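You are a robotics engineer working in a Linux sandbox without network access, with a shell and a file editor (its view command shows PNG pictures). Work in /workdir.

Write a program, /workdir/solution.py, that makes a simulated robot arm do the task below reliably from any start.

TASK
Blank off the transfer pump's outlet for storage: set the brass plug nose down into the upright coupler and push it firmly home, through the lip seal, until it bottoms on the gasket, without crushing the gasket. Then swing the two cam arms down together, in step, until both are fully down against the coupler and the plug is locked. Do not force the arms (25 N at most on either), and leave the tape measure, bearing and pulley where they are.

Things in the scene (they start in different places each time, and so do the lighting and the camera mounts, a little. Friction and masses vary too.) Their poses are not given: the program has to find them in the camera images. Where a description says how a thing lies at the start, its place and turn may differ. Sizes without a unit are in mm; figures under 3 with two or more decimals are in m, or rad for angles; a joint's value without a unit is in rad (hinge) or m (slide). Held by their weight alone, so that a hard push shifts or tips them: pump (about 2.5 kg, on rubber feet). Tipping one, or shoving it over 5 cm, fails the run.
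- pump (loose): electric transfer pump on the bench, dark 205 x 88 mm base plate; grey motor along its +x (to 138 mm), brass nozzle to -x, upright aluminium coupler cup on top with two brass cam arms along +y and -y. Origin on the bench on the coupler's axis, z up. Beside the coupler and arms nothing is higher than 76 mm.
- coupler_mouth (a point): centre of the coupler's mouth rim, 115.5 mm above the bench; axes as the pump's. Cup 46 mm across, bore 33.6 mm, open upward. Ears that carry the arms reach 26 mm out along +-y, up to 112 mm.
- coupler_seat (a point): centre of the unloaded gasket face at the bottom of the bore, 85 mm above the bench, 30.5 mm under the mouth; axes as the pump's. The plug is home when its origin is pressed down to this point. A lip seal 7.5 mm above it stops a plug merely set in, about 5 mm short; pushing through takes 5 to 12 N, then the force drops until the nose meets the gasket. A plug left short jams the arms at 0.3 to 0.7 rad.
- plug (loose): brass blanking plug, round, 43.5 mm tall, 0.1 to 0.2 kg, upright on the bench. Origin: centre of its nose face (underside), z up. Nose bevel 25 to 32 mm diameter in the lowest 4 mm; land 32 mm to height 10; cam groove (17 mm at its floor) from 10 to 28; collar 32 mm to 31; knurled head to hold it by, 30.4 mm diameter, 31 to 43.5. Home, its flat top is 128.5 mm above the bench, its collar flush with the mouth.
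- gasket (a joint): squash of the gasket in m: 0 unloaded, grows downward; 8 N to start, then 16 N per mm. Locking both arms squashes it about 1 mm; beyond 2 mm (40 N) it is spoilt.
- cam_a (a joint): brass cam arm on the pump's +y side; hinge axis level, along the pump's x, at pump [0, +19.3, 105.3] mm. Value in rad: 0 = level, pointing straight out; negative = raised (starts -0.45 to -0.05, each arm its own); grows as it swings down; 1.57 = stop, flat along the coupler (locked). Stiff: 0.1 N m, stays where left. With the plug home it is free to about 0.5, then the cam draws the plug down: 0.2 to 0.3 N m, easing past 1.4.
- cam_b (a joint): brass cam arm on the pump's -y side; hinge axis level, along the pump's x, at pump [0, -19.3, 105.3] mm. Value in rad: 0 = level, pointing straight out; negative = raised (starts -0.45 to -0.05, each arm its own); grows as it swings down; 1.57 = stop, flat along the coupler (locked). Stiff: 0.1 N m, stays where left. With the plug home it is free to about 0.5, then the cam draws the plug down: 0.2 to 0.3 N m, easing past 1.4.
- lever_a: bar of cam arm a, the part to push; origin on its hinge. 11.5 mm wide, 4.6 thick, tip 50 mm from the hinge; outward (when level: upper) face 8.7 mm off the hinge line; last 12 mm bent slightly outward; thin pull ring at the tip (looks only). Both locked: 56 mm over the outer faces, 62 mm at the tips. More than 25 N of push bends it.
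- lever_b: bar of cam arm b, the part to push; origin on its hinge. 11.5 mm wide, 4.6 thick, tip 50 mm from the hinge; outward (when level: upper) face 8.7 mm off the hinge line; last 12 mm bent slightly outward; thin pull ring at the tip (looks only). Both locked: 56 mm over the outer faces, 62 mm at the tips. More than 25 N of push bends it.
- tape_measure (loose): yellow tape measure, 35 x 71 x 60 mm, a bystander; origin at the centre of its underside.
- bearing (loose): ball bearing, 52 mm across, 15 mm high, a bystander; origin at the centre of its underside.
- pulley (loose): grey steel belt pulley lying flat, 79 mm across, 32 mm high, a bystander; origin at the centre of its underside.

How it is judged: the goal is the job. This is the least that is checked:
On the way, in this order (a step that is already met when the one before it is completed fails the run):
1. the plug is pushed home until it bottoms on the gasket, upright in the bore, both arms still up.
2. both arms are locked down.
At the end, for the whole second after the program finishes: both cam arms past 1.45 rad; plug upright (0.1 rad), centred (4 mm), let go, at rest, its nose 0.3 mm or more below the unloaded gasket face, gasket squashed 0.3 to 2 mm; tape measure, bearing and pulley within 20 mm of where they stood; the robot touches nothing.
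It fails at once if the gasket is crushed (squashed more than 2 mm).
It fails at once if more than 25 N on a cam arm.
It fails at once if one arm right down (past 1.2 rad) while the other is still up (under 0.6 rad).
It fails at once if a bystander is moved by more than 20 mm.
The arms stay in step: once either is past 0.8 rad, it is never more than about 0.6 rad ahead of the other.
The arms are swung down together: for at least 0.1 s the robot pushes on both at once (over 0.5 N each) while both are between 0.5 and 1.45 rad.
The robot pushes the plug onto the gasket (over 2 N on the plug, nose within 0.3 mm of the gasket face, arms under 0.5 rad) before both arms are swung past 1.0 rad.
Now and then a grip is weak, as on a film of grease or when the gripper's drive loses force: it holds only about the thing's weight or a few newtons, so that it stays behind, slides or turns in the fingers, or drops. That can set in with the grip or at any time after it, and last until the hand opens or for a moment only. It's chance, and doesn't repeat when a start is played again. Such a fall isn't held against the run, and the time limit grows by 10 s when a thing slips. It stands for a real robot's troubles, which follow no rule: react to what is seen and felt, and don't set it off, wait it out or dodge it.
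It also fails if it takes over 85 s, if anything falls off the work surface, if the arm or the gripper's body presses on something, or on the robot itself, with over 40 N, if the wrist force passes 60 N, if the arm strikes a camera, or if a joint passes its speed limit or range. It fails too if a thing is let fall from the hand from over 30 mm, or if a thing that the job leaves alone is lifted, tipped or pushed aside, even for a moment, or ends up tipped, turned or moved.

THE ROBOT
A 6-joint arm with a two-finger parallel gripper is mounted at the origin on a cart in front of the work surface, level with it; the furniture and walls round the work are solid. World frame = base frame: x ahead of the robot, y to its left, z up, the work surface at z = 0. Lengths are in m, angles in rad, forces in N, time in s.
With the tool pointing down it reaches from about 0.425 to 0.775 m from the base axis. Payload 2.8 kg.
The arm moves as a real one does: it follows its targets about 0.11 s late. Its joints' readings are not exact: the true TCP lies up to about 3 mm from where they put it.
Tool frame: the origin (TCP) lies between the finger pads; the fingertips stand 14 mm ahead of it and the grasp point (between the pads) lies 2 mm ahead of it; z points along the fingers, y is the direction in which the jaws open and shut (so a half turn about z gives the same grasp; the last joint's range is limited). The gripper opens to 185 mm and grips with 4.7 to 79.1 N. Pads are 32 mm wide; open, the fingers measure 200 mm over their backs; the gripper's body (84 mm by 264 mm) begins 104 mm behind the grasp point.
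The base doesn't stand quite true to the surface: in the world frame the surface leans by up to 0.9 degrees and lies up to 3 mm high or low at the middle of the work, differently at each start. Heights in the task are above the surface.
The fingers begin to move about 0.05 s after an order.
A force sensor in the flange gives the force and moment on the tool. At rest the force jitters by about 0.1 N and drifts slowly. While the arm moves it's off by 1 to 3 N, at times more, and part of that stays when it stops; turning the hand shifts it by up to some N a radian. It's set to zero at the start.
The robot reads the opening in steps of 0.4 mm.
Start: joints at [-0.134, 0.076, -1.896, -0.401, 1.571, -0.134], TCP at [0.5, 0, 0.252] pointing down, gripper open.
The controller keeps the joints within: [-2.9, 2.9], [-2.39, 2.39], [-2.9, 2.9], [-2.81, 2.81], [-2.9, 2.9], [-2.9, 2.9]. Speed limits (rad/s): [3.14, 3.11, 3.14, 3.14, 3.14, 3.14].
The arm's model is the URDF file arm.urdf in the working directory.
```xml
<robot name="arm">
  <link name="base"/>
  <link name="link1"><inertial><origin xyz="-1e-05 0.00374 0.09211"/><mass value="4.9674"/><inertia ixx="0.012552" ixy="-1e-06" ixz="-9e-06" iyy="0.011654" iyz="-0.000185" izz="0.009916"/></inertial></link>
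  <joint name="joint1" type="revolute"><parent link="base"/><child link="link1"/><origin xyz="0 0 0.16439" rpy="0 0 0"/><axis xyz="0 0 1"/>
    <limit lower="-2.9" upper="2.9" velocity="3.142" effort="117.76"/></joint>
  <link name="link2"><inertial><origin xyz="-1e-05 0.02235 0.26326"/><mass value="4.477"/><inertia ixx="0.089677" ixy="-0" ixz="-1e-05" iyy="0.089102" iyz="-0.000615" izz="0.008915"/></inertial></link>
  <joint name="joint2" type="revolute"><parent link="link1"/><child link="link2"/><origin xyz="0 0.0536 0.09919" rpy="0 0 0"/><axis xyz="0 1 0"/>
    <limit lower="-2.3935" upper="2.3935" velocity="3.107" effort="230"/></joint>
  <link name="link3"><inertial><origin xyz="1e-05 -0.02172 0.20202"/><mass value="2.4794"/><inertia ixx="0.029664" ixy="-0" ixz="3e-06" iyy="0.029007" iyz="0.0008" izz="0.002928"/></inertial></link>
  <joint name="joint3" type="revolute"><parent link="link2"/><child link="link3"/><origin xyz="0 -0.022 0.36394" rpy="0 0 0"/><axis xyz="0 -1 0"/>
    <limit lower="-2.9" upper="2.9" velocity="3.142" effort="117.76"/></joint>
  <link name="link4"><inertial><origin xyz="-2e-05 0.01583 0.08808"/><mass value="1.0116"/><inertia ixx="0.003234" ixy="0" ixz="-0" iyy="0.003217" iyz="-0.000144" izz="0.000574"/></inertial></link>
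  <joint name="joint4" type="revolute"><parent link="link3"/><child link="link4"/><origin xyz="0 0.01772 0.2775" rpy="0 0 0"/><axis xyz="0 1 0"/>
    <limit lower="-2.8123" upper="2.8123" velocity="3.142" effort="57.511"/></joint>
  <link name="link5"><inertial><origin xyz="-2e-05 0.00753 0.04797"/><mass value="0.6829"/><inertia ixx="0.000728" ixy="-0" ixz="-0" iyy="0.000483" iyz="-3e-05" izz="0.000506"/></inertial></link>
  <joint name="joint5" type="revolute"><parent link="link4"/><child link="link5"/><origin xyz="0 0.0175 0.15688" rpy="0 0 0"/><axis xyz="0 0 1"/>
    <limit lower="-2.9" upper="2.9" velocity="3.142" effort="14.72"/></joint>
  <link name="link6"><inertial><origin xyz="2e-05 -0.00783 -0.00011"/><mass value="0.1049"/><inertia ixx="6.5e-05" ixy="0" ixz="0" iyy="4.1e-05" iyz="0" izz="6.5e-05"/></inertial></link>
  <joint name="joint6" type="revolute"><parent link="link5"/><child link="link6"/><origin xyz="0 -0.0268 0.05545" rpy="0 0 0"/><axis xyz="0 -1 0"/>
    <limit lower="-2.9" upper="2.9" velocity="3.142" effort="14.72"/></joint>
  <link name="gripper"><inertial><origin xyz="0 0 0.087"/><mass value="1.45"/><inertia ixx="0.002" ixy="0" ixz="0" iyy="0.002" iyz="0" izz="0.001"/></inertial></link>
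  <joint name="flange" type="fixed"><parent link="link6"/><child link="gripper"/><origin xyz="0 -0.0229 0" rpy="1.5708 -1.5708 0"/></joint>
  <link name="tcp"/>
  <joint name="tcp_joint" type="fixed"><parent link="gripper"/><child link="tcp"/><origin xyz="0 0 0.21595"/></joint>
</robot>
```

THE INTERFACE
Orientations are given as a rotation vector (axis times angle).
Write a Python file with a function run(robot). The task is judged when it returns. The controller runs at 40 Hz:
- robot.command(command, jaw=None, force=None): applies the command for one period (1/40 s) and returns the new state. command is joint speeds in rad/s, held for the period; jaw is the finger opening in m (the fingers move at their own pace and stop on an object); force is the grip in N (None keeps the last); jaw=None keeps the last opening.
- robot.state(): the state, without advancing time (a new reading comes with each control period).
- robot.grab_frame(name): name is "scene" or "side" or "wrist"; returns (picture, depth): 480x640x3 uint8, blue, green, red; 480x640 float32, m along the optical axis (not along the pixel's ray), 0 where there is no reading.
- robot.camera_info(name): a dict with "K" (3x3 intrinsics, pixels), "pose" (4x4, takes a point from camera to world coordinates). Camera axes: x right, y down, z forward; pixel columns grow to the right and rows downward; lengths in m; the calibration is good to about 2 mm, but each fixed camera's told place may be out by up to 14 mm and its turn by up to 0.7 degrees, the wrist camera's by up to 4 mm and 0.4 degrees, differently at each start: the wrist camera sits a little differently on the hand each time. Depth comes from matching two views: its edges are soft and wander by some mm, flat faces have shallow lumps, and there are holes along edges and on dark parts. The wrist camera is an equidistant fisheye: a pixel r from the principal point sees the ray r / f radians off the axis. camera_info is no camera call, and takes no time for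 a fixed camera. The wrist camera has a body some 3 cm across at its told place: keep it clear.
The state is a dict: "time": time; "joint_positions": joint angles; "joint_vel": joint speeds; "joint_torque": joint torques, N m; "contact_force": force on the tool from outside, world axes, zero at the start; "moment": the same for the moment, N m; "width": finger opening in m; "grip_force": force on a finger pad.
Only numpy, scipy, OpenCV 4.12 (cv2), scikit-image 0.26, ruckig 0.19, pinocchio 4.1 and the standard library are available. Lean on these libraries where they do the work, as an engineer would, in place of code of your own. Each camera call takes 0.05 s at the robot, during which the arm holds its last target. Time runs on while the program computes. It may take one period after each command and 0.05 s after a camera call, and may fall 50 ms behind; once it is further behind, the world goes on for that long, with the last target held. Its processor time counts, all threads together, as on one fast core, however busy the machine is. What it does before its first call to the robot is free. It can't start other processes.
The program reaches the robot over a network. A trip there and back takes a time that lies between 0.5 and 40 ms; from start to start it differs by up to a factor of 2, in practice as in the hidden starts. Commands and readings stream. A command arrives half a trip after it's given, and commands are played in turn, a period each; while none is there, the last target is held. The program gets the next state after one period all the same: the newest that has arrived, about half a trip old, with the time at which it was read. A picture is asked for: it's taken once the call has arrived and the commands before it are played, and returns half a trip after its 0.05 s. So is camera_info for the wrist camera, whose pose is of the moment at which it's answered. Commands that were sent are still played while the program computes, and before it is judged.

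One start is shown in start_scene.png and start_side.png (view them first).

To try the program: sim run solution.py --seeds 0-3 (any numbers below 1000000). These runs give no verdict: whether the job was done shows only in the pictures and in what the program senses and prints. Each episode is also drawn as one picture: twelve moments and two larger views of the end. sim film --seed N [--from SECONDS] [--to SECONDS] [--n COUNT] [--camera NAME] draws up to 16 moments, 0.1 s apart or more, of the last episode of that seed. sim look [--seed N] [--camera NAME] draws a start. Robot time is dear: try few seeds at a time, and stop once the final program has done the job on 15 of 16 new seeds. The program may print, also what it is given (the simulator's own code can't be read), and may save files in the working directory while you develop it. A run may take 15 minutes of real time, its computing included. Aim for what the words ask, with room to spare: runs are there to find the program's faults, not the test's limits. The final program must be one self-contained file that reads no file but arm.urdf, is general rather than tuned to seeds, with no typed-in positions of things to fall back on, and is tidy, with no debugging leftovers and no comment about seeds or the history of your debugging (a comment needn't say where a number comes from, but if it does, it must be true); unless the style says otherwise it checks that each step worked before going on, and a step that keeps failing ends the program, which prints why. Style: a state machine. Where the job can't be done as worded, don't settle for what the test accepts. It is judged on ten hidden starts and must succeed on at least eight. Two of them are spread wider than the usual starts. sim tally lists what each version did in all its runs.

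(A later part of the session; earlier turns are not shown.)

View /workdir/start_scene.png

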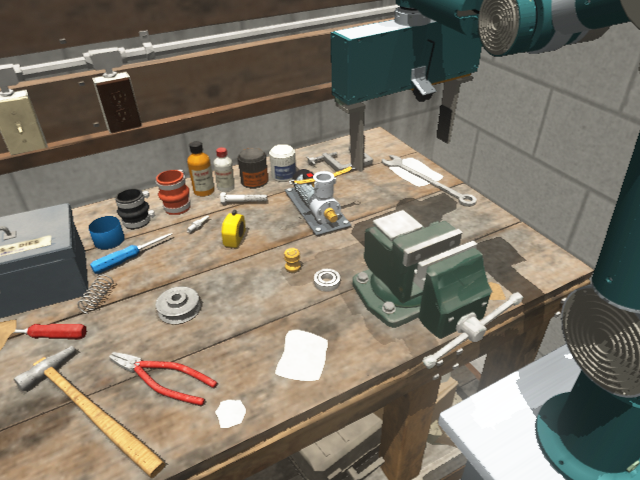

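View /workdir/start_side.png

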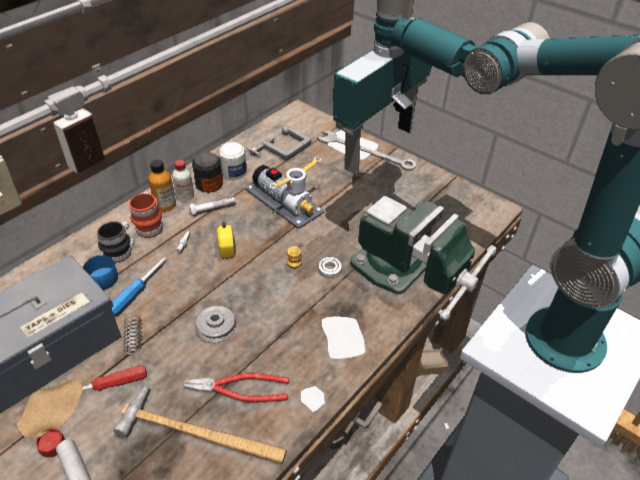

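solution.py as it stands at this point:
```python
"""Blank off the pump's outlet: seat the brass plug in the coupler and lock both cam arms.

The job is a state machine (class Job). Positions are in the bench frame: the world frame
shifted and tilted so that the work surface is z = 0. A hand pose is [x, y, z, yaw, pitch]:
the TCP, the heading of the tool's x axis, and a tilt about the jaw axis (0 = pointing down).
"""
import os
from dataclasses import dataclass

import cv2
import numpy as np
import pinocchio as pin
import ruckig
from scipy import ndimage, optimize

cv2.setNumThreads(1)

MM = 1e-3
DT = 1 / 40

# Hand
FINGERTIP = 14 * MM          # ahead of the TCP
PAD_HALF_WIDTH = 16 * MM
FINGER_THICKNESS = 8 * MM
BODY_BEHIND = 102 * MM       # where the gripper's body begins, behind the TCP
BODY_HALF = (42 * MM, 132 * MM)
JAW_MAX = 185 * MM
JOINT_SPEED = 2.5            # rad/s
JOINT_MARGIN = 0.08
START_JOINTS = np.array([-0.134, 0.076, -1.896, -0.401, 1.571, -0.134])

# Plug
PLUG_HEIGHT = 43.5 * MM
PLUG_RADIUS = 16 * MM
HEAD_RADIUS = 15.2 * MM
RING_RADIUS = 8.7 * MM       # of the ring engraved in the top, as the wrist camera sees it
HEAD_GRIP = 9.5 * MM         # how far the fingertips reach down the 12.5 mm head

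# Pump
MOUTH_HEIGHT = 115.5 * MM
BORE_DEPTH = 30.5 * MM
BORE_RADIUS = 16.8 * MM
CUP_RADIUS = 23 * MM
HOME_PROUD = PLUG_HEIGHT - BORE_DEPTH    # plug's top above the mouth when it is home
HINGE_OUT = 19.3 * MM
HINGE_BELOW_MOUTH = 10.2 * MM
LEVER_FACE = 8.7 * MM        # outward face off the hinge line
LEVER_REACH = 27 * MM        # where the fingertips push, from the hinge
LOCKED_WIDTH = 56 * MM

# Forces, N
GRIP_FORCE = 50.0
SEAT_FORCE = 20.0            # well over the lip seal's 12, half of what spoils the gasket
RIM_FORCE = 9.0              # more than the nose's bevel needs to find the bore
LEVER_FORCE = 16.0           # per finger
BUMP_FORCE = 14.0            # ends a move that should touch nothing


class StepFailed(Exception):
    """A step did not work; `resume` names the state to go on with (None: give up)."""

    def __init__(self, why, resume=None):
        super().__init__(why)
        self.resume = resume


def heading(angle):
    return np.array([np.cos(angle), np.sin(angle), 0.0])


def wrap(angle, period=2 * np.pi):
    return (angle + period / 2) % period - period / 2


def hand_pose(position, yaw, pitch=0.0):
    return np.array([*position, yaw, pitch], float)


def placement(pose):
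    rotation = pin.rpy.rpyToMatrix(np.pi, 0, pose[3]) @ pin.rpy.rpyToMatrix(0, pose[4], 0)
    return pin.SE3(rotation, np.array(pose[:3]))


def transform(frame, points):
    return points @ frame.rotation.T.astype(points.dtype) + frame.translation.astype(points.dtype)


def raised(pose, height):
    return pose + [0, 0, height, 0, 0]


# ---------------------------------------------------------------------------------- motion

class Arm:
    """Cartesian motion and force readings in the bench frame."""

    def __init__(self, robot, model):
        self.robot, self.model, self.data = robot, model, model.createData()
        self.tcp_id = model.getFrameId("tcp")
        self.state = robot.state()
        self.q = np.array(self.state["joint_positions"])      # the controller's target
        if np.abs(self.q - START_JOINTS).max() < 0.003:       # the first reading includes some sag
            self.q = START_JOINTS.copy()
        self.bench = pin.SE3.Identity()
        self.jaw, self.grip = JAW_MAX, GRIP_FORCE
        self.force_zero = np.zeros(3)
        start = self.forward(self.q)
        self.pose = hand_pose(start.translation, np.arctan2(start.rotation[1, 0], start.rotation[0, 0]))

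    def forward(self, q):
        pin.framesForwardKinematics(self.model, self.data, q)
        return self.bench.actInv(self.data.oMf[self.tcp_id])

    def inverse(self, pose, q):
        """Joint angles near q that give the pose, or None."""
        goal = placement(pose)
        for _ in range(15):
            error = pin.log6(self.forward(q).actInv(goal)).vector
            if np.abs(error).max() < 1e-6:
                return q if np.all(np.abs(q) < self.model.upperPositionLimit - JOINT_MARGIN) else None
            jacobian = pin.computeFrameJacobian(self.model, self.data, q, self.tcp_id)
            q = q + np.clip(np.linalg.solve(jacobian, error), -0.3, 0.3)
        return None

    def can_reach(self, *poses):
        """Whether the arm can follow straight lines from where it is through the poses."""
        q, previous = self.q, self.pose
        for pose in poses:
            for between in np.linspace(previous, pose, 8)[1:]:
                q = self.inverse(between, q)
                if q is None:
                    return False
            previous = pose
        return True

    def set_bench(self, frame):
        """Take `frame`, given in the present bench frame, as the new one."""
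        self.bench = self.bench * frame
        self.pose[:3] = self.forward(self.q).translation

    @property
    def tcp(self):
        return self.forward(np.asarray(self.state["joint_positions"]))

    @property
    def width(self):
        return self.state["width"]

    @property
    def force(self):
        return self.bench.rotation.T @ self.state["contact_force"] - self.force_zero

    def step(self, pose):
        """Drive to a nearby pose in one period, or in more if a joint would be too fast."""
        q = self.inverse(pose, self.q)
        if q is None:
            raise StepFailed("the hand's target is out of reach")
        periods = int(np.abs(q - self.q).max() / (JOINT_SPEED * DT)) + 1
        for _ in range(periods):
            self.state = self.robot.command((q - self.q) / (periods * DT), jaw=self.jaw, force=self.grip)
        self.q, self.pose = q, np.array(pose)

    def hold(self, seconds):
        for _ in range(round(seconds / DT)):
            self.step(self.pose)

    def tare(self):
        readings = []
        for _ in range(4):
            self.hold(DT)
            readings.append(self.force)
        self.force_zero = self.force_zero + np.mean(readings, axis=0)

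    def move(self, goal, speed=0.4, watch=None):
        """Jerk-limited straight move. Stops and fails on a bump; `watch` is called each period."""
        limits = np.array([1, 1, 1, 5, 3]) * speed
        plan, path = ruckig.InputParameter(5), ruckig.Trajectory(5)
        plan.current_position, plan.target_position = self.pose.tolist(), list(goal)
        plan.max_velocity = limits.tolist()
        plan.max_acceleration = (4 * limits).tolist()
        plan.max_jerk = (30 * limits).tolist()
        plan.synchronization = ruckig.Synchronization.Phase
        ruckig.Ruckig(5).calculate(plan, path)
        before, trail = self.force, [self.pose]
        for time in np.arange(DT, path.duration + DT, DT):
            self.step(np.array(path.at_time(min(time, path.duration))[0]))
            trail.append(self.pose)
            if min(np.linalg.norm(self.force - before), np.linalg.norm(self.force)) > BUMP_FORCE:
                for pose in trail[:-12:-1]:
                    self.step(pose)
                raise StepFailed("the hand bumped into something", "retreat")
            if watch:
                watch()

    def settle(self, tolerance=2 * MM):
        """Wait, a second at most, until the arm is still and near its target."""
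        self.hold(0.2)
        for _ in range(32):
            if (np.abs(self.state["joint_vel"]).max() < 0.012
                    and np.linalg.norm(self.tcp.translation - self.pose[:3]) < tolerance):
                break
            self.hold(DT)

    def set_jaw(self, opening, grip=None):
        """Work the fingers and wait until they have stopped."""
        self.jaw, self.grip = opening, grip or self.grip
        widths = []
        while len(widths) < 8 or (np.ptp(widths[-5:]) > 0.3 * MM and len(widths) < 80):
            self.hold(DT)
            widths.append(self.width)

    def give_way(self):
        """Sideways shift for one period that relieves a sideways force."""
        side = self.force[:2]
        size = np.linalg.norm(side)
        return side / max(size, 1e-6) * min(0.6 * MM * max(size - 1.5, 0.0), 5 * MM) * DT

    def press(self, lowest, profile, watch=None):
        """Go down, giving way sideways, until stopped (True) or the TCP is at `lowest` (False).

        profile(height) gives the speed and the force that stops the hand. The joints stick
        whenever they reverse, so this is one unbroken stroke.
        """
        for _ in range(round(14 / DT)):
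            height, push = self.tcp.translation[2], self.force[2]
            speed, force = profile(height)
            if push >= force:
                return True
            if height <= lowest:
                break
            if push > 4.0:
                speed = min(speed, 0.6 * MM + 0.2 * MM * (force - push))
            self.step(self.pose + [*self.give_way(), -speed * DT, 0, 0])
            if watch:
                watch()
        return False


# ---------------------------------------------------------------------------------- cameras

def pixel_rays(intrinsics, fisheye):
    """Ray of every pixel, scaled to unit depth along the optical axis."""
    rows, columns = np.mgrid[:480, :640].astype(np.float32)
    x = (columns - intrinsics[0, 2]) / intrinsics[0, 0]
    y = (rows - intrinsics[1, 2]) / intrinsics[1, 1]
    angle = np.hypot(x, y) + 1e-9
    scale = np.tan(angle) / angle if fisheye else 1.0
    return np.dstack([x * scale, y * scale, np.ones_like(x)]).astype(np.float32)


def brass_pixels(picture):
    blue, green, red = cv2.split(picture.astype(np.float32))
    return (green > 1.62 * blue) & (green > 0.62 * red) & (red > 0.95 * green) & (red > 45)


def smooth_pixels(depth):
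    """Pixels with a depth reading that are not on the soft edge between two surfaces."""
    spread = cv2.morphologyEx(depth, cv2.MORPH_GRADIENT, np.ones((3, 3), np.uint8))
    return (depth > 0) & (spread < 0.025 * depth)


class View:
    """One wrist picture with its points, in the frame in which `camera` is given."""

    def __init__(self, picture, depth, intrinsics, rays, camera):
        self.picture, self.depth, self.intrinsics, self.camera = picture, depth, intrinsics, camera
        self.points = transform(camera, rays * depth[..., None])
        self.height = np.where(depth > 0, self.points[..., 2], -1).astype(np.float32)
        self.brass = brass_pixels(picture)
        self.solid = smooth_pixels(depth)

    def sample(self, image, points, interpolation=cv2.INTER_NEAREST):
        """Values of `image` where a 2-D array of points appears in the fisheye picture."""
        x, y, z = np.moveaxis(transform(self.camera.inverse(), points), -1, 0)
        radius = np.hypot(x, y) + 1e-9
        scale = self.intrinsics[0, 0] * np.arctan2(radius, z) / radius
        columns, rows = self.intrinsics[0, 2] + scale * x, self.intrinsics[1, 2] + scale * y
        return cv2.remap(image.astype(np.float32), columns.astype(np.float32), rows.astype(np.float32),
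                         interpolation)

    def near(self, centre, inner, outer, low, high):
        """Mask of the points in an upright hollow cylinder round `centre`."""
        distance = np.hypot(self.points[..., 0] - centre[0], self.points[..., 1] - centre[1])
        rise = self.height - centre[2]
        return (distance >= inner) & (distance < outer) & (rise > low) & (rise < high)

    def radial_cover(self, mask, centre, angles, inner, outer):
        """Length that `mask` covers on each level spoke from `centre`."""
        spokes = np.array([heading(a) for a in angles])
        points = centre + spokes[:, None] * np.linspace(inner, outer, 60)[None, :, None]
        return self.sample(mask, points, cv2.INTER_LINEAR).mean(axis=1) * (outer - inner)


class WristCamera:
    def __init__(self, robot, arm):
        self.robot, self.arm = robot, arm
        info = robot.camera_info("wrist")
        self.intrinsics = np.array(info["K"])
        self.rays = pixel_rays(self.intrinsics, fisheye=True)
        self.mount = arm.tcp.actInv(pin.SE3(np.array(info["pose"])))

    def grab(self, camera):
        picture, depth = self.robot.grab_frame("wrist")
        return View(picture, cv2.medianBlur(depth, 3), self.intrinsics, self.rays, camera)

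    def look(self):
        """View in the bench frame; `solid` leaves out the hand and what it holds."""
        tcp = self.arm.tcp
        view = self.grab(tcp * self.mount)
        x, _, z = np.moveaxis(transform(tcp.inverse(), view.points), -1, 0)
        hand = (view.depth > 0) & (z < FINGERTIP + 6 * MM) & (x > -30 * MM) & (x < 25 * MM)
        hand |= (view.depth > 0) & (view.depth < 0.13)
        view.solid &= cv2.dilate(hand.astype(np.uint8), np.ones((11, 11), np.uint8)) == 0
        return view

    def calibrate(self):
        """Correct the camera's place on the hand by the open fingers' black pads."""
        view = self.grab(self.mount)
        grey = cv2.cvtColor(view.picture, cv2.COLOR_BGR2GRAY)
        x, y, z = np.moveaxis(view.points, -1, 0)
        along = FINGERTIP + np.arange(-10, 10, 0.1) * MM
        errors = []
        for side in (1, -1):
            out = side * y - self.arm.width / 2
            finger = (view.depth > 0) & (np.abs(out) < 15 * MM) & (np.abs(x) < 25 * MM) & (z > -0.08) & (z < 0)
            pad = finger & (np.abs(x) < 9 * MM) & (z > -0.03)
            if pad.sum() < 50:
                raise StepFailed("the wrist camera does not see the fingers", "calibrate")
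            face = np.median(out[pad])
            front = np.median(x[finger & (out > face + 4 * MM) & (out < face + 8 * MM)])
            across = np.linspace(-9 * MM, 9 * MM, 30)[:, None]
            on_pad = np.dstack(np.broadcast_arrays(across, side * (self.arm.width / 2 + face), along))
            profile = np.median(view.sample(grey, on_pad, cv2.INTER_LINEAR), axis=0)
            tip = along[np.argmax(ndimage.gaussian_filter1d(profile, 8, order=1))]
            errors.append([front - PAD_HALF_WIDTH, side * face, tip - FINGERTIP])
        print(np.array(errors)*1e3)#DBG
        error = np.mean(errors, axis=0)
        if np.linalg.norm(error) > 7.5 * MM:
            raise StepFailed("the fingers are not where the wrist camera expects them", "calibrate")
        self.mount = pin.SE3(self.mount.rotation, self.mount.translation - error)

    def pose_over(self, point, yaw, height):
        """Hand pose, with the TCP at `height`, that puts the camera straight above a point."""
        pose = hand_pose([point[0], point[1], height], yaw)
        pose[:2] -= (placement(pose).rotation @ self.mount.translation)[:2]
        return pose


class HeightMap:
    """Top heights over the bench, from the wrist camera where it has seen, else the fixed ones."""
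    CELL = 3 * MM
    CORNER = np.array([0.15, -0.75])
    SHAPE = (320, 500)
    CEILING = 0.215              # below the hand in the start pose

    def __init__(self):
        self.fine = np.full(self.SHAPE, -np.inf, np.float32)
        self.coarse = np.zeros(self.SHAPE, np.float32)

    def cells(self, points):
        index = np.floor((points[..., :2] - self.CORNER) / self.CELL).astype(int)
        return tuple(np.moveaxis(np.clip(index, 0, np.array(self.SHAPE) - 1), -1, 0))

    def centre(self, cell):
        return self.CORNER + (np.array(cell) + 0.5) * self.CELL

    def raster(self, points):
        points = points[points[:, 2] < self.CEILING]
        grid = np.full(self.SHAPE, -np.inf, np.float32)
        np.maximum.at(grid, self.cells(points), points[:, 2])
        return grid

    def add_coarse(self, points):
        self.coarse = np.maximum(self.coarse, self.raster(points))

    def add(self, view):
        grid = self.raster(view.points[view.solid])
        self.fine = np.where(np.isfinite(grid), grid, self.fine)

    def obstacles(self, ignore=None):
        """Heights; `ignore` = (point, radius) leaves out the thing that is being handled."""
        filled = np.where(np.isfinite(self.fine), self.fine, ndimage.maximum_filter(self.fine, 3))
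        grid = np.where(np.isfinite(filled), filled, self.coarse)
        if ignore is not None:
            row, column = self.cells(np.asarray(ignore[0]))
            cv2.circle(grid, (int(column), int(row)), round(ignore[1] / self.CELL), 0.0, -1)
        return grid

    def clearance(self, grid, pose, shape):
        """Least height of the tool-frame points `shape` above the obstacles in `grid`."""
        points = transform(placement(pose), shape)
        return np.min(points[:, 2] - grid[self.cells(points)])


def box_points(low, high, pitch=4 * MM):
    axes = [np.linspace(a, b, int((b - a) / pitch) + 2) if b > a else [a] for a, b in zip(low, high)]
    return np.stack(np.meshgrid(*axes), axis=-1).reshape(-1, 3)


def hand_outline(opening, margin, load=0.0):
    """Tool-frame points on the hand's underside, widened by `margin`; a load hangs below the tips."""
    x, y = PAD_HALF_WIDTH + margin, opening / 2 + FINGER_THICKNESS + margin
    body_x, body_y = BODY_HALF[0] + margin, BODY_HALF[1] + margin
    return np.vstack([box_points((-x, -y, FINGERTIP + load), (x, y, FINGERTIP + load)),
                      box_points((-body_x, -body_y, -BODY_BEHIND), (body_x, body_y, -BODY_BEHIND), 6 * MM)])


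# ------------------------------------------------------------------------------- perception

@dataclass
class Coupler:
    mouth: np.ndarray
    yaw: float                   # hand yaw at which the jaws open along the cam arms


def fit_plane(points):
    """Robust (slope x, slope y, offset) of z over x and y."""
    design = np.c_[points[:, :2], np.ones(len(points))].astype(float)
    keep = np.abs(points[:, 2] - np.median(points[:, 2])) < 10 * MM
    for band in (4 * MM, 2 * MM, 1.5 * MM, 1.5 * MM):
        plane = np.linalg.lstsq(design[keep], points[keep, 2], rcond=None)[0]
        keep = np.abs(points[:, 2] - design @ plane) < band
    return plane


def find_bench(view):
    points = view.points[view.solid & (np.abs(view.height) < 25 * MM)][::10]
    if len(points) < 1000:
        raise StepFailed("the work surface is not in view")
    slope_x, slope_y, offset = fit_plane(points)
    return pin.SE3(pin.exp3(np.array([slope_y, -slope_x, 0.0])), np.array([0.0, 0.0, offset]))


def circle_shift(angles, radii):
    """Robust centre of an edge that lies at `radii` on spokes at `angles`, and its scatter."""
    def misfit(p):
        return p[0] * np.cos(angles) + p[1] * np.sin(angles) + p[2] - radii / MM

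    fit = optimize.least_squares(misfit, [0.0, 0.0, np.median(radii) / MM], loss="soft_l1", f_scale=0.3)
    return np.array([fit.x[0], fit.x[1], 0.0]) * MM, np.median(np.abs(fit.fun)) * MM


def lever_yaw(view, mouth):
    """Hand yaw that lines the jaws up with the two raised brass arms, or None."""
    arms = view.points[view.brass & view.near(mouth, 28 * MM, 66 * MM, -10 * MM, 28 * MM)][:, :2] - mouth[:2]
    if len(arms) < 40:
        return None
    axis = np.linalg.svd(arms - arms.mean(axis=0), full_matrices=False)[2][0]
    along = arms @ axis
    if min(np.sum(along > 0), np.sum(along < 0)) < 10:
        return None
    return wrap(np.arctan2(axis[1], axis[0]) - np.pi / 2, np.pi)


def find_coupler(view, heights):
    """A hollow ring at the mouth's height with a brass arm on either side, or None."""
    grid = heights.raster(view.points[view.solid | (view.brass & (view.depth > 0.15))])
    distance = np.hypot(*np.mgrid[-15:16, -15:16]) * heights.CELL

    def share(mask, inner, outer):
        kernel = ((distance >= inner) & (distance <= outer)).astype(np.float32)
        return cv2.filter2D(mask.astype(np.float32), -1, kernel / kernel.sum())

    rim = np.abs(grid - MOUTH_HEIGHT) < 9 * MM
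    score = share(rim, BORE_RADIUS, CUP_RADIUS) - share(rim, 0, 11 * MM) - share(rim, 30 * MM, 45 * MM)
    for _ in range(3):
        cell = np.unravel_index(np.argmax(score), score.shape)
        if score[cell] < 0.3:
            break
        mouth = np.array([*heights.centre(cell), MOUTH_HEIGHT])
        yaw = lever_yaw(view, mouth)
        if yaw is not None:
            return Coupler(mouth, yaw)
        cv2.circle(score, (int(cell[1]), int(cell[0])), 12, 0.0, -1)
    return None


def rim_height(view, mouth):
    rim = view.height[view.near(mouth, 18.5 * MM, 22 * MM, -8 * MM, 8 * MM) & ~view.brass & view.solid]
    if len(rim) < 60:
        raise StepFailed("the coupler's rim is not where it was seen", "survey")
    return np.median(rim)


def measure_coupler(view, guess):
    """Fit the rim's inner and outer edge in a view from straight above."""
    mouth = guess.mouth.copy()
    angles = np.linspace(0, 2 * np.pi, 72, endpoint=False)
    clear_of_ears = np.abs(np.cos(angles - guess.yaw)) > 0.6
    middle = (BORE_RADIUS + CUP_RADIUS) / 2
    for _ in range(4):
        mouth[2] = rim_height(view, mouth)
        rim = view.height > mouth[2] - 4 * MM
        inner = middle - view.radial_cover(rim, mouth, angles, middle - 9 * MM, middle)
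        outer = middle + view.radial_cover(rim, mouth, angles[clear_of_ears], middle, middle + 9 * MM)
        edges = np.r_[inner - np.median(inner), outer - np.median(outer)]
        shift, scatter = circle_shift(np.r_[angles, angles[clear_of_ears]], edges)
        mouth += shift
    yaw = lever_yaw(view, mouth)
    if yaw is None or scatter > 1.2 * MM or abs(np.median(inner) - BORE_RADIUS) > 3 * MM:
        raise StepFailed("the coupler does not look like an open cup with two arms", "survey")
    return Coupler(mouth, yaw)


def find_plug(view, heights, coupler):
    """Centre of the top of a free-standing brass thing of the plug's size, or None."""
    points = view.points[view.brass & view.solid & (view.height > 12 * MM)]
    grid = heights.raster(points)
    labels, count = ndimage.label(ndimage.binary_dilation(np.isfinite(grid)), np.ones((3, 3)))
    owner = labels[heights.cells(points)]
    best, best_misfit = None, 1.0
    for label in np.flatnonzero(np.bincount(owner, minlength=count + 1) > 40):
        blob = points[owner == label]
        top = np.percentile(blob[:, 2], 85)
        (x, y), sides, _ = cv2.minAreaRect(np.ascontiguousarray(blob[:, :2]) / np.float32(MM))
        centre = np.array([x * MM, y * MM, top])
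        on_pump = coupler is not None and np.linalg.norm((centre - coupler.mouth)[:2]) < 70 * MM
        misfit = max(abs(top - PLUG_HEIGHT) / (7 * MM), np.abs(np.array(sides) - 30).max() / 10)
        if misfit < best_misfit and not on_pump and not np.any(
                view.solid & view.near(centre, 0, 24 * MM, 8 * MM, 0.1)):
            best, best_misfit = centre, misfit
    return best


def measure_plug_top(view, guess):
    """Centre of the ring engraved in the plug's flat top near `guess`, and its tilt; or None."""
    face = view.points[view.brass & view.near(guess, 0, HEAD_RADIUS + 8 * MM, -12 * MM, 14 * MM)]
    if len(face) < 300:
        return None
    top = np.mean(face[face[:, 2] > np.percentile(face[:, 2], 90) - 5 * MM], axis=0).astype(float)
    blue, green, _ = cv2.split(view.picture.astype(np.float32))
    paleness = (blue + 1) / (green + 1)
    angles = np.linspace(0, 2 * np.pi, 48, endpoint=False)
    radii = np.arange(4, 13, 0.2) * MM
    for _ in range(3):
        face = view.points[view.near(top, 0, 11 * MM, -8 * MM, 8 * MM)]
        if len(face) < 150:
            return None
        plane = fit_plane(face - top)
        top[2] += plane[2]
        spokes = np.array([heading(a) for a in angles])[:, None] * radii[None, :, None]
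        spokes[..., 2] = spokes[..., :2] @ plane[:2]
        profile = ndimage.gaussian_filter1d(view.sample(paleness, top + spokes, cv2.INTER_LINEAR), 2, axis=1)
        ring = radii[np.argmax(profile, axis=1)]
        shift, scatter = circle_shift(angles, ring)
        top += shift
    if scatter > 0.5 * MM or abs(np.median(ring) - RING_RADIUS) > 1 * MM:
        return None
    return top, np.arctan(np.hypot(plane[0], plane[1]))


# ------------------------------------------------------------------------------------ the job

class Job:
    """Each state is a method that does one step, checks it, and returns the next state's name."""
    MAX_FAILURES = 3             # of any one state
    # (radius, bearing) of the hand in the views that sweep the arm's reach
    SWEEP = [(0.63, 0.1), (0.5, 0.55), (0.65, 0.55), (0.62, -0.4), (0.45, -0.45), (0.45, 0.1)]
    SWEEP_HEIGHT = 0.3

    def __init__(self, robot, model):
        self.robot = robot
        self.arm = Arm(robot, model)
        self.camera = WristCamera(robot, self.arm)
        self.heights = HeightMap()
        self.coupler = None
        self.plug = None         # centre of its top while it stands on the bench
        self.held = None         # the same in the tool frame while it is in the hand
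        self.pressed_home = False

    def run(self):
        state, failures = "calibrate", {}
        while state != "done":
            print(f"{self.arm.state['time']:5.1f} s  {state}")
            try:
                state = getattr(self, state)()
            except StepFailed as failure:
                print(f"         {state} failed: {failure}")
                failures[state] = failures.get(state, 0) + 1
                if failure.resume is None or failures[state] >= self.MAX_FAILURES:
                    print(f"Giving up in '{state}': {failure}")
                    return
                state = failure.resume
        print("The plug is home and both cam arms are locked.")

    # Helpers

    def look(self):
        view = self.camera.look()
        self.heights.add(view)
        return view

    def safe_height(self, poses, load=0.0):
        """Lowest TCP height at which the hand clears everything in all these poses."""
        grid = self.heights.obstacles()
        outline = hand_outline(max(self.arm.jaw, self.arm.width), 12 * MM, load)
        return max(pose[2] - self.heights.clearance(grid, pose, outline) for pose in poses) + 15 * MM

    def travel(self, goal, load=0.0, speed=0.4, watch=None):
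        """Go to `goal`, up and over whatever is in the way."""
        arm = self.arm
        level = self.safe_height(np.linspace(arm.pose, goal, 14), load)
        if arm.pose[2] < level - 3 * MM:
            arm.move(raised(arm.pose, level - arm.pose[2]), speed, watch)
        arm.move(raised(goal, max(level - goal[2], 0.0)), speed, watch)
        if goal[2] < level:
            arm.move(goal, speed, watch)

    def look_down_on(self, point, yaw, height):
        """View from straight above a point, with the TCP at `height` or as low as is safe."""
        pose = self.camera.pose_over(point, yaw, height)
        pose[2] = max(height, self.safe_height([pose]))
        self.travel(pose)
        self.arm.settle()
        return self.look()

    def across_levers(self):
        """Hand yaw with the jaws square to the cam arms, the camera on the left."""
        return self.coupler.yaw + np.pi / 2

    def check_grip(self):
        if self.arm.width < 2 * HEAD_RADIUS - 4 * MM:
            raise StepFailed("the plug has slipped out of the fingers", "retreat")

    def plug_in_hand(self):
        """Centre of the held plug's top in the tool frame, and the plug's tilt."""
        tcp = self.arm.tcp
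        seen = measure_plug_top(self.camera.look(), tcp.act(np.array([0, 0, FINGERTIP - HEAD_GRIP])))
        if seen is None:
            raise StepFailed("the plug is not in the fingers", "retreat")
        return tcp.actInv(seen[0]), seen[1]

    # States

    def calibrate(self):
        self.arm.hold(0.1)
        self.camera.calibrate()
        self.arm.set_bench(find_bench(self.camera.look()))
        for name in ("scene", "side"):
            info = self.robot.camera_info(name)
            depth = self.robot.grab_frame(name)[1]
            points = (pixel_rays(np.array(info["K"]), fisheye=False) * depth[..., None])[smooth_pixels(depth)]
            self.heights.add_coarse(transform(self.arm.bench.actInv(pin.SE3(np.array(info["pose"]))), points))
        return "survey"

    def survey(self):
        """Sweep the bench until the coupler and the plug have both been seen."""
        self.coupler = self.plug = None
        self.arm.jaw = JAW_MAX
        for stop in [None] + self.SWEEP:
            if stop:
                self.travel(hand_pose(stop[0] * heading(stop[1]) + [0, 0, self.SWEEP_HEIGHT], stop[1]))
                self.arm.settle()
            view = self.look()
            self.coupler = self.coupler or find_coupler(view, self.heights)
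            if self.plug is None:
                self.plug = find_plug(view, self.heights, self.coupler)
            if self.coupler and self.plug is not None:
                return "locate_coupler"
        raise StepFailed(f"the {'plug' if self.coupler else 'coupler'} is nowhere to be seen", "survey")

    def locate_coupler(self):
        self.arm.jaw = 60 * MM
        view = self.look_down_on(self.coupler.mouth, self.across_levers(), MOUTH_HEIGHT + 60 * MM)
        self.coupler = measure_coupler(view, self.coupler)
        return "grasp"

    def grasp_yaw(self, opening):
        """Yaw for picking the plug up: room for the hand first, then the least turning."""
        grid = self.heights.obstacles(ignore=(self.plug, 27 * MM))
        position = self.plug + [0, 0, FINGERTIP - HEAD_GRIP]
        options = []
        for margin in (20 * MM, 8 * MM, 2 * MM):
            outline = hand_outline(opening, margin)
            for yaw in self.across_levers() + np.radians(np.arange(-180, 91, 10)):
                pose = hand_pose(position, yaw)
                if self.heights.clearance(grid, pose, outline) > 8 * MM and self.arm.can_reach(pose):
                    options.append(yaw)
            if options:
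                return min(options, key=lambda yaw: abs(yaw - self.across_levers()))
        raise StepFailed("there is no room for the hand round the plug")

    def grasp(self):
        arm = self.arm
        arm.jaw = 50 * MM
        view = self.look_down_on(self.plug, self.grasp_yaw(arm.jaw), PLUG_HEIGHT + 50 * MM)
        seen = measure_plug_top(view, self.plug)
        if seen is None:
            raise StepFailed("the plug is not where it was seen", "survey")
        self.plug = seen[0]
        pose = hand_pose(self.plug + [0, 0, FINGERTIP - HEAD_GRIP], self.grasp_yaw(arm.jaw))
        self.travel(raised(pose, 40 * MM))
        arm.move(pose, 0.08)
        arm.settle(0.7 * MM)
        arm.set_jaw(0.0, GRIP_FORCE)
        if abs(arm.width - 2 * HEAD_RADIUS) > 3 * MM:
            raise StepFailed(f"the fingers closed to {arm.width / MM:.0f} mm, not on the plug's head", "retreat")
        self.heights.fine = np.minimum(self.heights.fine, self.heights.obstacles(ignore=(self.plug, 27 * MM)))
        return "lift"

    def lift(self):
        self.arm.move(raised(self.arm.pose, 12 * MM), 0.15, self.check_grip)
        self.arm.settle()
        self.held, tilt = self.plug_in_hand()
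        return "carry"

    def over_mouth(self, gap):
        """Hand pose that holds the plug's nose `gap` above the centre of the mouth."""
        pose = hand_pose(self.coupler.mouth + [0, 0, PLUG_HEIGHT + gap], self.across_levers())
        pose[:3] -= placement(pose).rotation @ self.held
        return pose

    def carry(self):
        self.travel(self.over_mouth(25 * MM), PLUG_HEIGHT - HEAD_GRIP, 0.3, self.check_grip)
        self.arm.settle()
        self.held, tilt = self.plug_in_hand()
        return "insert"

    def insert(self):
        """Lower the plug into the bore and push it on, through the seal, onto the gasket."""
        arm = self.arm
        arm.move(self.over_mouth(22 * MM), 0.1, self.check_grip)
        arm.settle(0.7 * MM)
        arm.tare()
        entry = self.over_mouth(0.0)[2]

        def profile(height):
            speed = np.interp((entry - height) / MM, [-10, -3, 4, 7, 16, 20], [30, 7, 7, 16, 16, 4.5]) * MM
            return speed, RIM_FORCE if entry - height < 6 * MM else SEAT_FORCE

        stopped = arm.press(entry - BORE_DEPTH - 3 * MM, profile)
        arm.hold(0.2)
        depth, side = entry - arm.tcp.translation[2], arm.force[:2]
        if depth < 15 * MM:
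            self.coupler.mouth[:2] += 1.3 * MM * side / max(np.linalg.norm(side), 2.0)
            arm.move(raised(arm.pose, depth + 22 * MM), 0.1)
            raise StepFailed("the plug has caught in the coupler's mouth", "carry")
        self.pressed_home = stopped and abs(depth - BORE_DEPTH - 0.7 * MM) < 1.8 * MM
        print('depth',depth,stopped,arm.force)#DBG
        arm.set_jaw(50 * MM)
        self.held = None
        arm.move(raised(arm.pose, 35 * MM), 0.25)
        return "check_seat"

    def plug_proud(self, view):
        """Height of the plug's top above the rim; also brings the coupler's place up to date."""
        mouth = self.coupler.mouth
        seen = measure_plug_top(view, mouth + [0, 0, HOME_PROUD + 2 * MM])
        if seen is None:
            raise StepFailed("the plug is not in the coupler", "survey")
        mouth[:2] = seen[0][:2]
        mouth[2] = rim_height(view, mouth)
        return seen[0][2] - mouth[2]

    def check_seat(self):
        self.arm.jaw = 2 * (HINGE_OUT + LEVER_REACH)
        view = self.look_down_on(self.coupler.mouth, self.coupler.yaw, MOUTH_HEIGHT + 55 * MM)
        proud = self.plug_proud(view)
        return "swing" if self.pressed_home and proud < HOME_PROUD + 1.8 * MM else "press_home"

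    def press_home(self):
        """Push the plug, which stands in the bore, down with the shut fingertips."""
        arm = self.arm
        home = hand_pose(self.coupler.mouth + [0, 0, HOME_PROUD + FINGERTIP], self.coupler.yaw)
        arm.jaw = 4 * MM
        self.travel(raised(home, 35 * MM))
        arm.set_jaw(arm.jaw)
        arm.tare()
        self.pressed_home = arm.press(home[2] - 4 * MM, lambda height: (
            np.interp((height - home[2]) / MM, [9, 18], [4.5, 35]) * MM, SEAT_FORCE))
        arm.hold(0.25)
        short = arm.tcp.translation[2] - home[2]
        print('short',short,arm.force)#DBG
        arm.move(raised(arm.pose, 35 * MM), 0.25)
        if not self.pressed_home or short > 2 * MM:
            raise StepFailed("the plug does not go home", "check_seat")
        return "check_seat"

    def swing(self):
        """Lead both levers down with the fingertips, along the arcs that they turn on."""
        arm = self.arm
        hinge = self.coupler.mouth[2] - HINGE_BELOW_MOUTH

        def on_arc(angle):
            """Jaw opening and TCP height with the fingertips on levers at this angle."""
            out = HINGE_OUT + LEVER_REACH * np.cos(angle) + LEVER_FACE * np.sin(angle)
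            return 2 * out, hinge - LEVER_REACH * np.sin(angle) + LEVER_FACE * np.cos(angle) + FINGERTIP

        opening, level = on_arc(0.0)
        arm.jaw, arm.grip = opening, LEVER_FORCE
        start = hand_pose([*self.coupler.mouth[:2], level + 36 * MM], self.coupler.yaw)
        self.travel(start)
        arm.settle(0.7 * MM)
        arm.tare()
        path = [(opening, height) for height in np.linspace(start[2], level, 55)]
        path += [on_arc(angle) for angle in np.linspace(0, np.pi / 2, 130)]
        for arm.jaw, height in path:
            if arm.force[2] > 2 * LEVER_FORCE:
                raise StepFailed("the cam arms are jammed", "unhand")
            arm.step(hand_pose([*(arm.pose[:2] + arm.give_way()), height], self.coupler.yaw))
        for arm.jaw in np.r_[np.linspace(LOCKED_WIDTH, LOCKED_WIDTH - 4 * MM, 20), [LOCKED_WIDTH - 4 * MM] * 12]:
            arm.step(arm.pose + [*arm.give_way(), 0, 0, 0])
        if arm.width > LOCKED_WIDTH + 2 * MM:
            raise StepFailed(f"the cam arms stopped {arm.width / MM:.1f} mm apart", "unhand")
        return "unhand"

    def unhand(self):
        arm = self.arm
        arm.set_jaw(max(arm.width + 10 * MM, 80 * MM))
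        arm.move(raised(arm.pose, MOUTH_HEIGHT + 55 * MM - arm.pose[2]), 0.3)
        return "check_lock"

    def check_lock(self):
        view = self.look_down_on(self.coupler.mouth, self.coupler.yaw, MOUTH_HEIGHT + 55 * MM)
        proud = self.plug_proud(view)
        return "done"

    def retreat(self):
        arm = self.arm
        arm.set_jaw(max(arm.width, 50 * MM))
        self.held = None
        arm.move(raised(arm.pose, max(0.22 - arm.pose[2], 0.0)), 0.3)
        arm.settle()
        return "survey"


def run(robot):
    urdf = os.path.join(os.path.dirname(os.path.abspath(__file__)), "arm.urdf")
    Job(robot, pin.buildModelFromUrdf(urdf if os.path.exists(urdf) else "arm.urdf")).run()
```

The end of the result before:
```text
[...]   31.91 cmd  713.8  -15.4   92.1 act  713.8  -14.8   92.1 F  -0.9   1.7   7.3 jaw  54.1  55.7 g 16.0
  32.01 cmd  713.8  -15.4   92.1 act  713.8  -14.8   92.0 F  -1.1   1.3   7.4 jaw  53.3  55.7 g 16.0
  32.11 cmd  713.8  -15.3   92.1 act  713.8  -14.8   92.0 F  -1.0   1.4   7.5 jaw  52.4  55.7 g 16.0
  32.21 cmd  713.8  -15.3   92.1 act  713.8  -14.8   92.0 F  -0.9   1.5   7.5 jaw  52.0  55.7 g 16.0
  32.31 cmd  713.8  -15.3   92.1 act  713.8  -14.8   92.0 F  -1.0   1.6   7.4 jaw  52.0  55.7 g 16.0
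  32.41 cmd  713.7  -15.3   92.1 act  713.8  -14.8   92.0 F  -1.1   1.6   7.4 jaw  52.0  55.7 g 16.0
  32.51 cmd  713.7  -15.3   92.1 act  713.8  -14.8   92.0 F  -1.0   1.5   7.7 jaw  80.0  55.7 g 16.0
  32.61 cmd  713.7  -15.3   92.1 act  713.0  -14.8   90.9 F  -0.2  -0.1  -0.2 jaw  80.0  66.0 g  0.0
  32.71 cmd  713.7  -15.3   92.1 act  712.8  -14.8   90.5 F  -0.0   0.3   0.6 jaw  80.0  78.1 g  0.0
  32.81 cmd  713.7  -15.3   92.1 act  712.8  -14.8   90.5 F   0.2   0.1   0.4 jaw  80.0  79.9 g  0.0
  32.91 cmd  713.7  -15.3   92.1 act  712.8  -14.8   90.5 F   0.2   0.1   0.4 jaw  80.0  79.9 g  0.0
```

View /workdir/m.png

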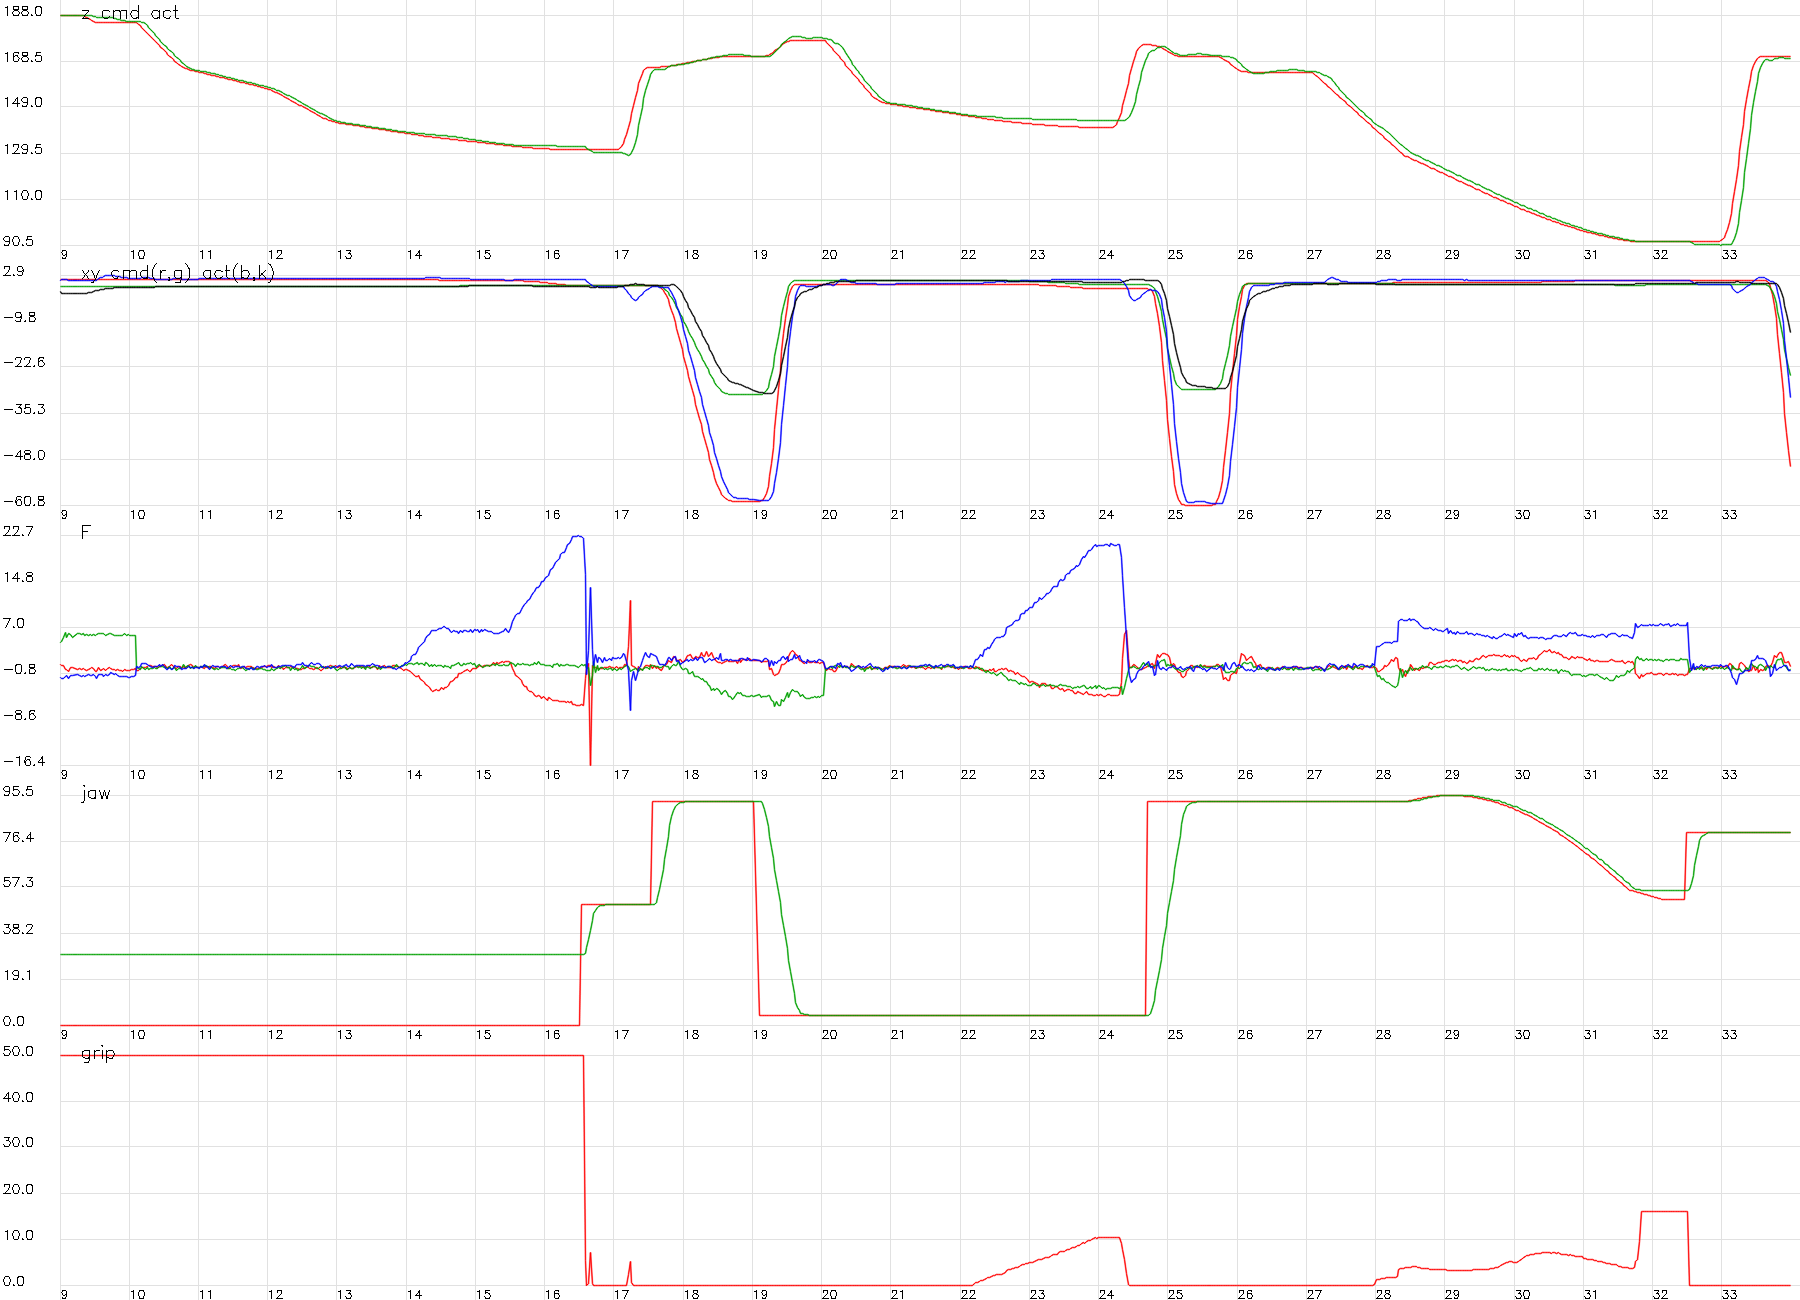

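```bash
cd /workdir; cat > dev/ed.py <<'E'
s=open('/workdir/solution.py').read()
def rep(a,b):
    global s
    assert s.count(a)==1,(s.count(a),a)
    s=s.replace(a,b)
def between(a,b,new):
    global s
    i=s.index(a);j=s.index(b,i);s=s[:i]+new+s[j:]
def save():open('/workdir/solution.py','w').write(s)
E
cd dev; python - <<'E'
from ed import *
rep("PAD_HALF_WIDTH = 16","PAD_END = 12.5 * MM          # where the black pad is seen to end\nPAD_HALF_WIDTH = 16")
rep("along = FINGERTIP + np","along = PAD_END + np");rep("tip - FINGERTIP]","tip - PAD_END]")
rep("        print(np.array(errors)*1e3)#DBG\n","")
rep("SEAT_FORCE = 20.0            # well over the lip seal's 12, half of what spoils the gasket","SEAT_FORCE = 22.0            # the lip seal takes up to 12; 40 spoils the gasket")
rep("HEAD_GRIP = 9.5","HEAD_GRIP = 10")
rep('''            if watch:
                watch()
        return False
''','''            if watch:
                watch()
        return False

    def unload(self):
        """Ease off a downward push, so that the arm does not spring when the hand lets go."""
        for _ in range(60):
            if self.force[2] < 5.0:
                break
            self.step(raised(self.pose, 4 * MM * DT))
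        self.hold(0.15)
''')
rep("return side / max(size, 1e-6) * min(0.6 * MM * max(size - 1.5, 0.0), 5 * MM) * DT",
    "excess = max(size - 1.5 - 0.2 * abs(self.force[2]), 0.0)\n        return side / max(size, 1e-6) * min(0.8 * MM * excess, 5 * MM) * DT")
rep('''        arm.set_jaw(50 * MM)
        self.held = None
        arm.move(raised(arm.pose, 35 * MM), 0.25)
''','''        arm.unload()
        arm.set_jaw(62 * MM)
        self.held = None
        arm.move(raised(arm.pose, 35 * MM), 0.08)
''')
rep('''        arm.move(raised(arm.pose, 35 * MM), 0.25)
        if not''','''        arm.unload()
        arm.move(raised(arm.pose, 35 * MM), 0.08)
        if not''')
rep("proud < HOME_PROUD + 1.8","proud < HOME_PROUD + 2.3")
rep("MOUTH_HEIGHT + 55 * MM - arm.pose[2]), 0.3)","MOUTH_HEIGHT + 55 * MM - arm.pose[2]), 0.12)")
rep('''        proud = self.plug_proud(view)
        return "done"
''','''        proud = self.plug_proud(view)
        spread = lever_spread(view, self.coupler)
        print('spread',spread)#DBG
        if proud > HOME_PROUD + 2.3 * MM:
            raise StepFailed("the plug is not home", "press_home")
        if not self.levers_stopped or spread > 36 * MM:
            raise StepFailed("the cam arms are not fully down", "swing")
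        return "done"
''')
rep('''        if arm.width > LOCKED_WIDTH + 2 * MM:
            raise''','''        self.levers_stopped = abs(arm.width - LOCKED_WIDTH) < 1.5 * MM
        if not self.levers_stopped:
            raise''')
rep("        self.pressed_home = False\n","        self.pressed_home = self.levers_stopped = False\n")
rep("def find_plug(",'''def lever_spread(view, coupler):
    """How far out the further cam arm shows from above, at the level of a locked arm's tip."""
    centre = coupler.mouth - [0, 0, HINGE_BELOW_MOUTH + LEVER_LENGTH]
    out = np.arange(20, 90, 0.25) * MM
    across = np.linspace(-3 * MM, 3 * MM, 7)[:, None, None] * heading(coupler.yaw)
    spread = 0.0
    for side in (1, -1):
        strip = centre + across + out[None, :, None] * heading(coupler.yaw + side * np.pi / 2)
        lever = view.sample(view.brass, strip).mean(axis=0) > 0.5
        lever &= (out < 45 * MM) | (np.median(view.sample(view.height, strip), axis=0) > centre[2])
        spread = max(spread, out[lever].max(initial=0.0))
    return spread


def find_plug(''')
rep("LEVER_FACE =","LEVER_LENGTH = 50 * MM\nLEVER_FACE =")
save()
E
cd ..; sed -i "s/print('depth',depth/print('depth',round(depth,4)/" solution.py; sim run dev/wrap.py --seeds 2-5
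```

```text
seed 2: ran (32.71 s, 0.27 s of it while the program computed)
  peaks (forces smoothed over 0.04 s; joint_speed as a share of its limit): {'wrist_N': 21.33, 'joint_speed': 0.65}
  printed:
      0.0 s  calibrate
      0.1 s  survey
      0.1 s  locate_coupler
      2.0 s  grasp
      6.1 s  lift
           plug_in_hand (array([-0.0004, -0.0001,  0.0042]), np.float64(0.00884458090618986)) [0.6381 0.1069 0.1159]
      6.8 s  carry
           plug_in_hand (array([-0.0004, -0.0001,  0.0042]), np.float64(0.005060250979813344)) [0.6381 0.1069 0.1159]
      9.2 s  insert
    depth 0.031 True [-6.6739  0.4455 22.5315]
     20.6 s  check_seat
           plug_proud 0.013688276394487553 [0.6372 0.1069 0.1161]
     22.1 s  swing
     28.8 s  unhand
     30.3 s  check_lock
           plug_proud 0.012457532228359908 [0.6371 0.1068 0.1162]
    spread 0.0325
    The plug is home and both cam arms are locked.
    mount [ 0.0692 -0.0106 -0.1961] coupler Coupler(mouth=array([0.6371, 0.1068, 0.1162]), yaw=np.float64(-0.3374342564431143)) plug [0.5479 0.3756 0.0453]
    /workdir/dev/r_15055541.pkl
seed 3: ran (34.91 s, 0.25 s of it while the program computed)
  peaks (forces smoothed over 0.04 s; joint_speed as a share of its limit): {'wrist_N': 21.72, 'joint_speed': 0.74}
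  printed:
      0.0 s  calibrate
      0.1 s  survey
      2.8 s  locate_coupler
      4.4 s  grasp
      8.5 s  lift
           plug_in_hand (array([-0.0001, -0.    ,  0.0041]), np.float64(0.016037539667496676)) [0.6384 0.0703 0.115 ]
      9.2 s  carry
           plug_in_hand (array([-0.0001,  0.    ,  0.0042]), np.float64(0.015308118065050298)) [0.6384 0.0703 0.115 ]
     12.0 s  insert
    depth 0.0309 True [-6.353   0.3285 21.8461]
     22.9 s  check_seat
           plug_proud 0.013501688238069381 [0.6372 0.0704 0.1154]
     24.4 s  swing
     31.0 s  unhand
     32.5 s  check_lock
           plug_proud 0.012733642188227312 [0.6375 0.0704 0.1154]
    spread 0.03225
    The plug is home and both cam arms are locked.
    mount [ 0.066  -0.0097 -0.1933] coupler Coupler(mouth=array([0.6375, 0.0704, 0.1154]), yaw=np.float64(0.062293687751829196)) plug [0.3811 0.3435 0.0434]
    /workdir/dev/r_15060034.pkl
seed 4: ran (32.9 s, 0.33 s of it while the program computed)
  peaks (forces smoothed over 0.04 s; joint_speed as a share of its limit): {'wrist_N': 21.29, 'joint_speed': 0.64}
  printed:
      0.0 s  calibrate
      0.1 s  survey
      0.1 s  locate_coupler
      1.8 s  grasp
      6.2 s  lift
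           plug_in_hand (array([-0.0006,  0.0001,  0.0043]), np.float64(0.01474725934258627)) [0.5823 0.0522 0.1154]
      6.9 s  carry
           plug_in_hand (array([-0.0006,  0.    ,  0.0043]), np.float64(0.021283129386311248)) [0.5823 0.0522 0.1154]
      9.5 s  insert
    depth 0.0309 True [-6.0341  1.2097 22.0304]
     20.9 s  check_seat
           plug_proud 0.013449288748660138 [0.5808 0.0527 0.1159]
     22.4 s  swing
     29.1 s  unhand
     30.6 s  check_lock
           plug_proud 0.012445821323360695 [0.5812 0.0527 0.1158]
    spread 0.032
    The plug is home and both cam arms are locked.
    mount [ 0.0651 -0.0097 -0.1981] coupler Coupler(mouth=array([0.5812, 0.0527, 0.1158]), yaw=np.float64(-0.33491785677157804)) plug [0.5551 0.3969 0.0433]
    /workdir/dev/r_15061713.pkl
seed 5: ran (33.44 s, 0.31 s of it while the program computed)
  peaks (forces smoothed over 0.04 s; joint_speed as a share of its limit): {'wrist_N': 21.84, 'joint_speed': 0.66}
  printed:
      0.0 s  calibrate
      0.1 s  survey
      0.1 s  locate_coupler
      1.9 s  grasp
      6.5 s  lift
           plug_in_hand (array([-0.    ,  0.    ,  0.0043]), np.float64(0.003949531807301456)) [0.623  0.0081 0.1162]
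      7.2 s  carry
           plug_in_hand (array([0.    , 0.    , 0.0042]), np.float64(0.013800621251733125)) [0.623  0.0081 0.1162]
     10.2 s  insert
    depth 0.031 True [-6.3703  1.5637 22.2137]
     21.3 s  check_seat
           plug_proud 0.013598553014443376 [0.6218 0.008  0.1165]
     22.8 s  swing
     29.5 s  unhand
     31.0 s  check_lock
           plug_proud 0.012425100578589587 [0.6218 0.0078 0.1165]
    spread 0.0335
    The plug is home and both cam arms are locked.
    mount [ 0.0634 -0.0107 -0.1969] coupler Coupler(mouth=array([0.6218, 0.0078, 0.1165]), yaw=np.float64(-0.1792984789709493)) plug [0.5842 0.3769 0.0446]
    /workdir/dev/r_15061502.pkl
seed 2 drawn, picture: /workdir/pics/film_13_2.png
seed 3 drawn, picture: /workdir/pics/film_13_3.png
seed 4 drawn, picture: /workdir/pics/film_13_4.png
seed 5 drawn, picture: /workdir/pics/film_13_5.png
4 run
```

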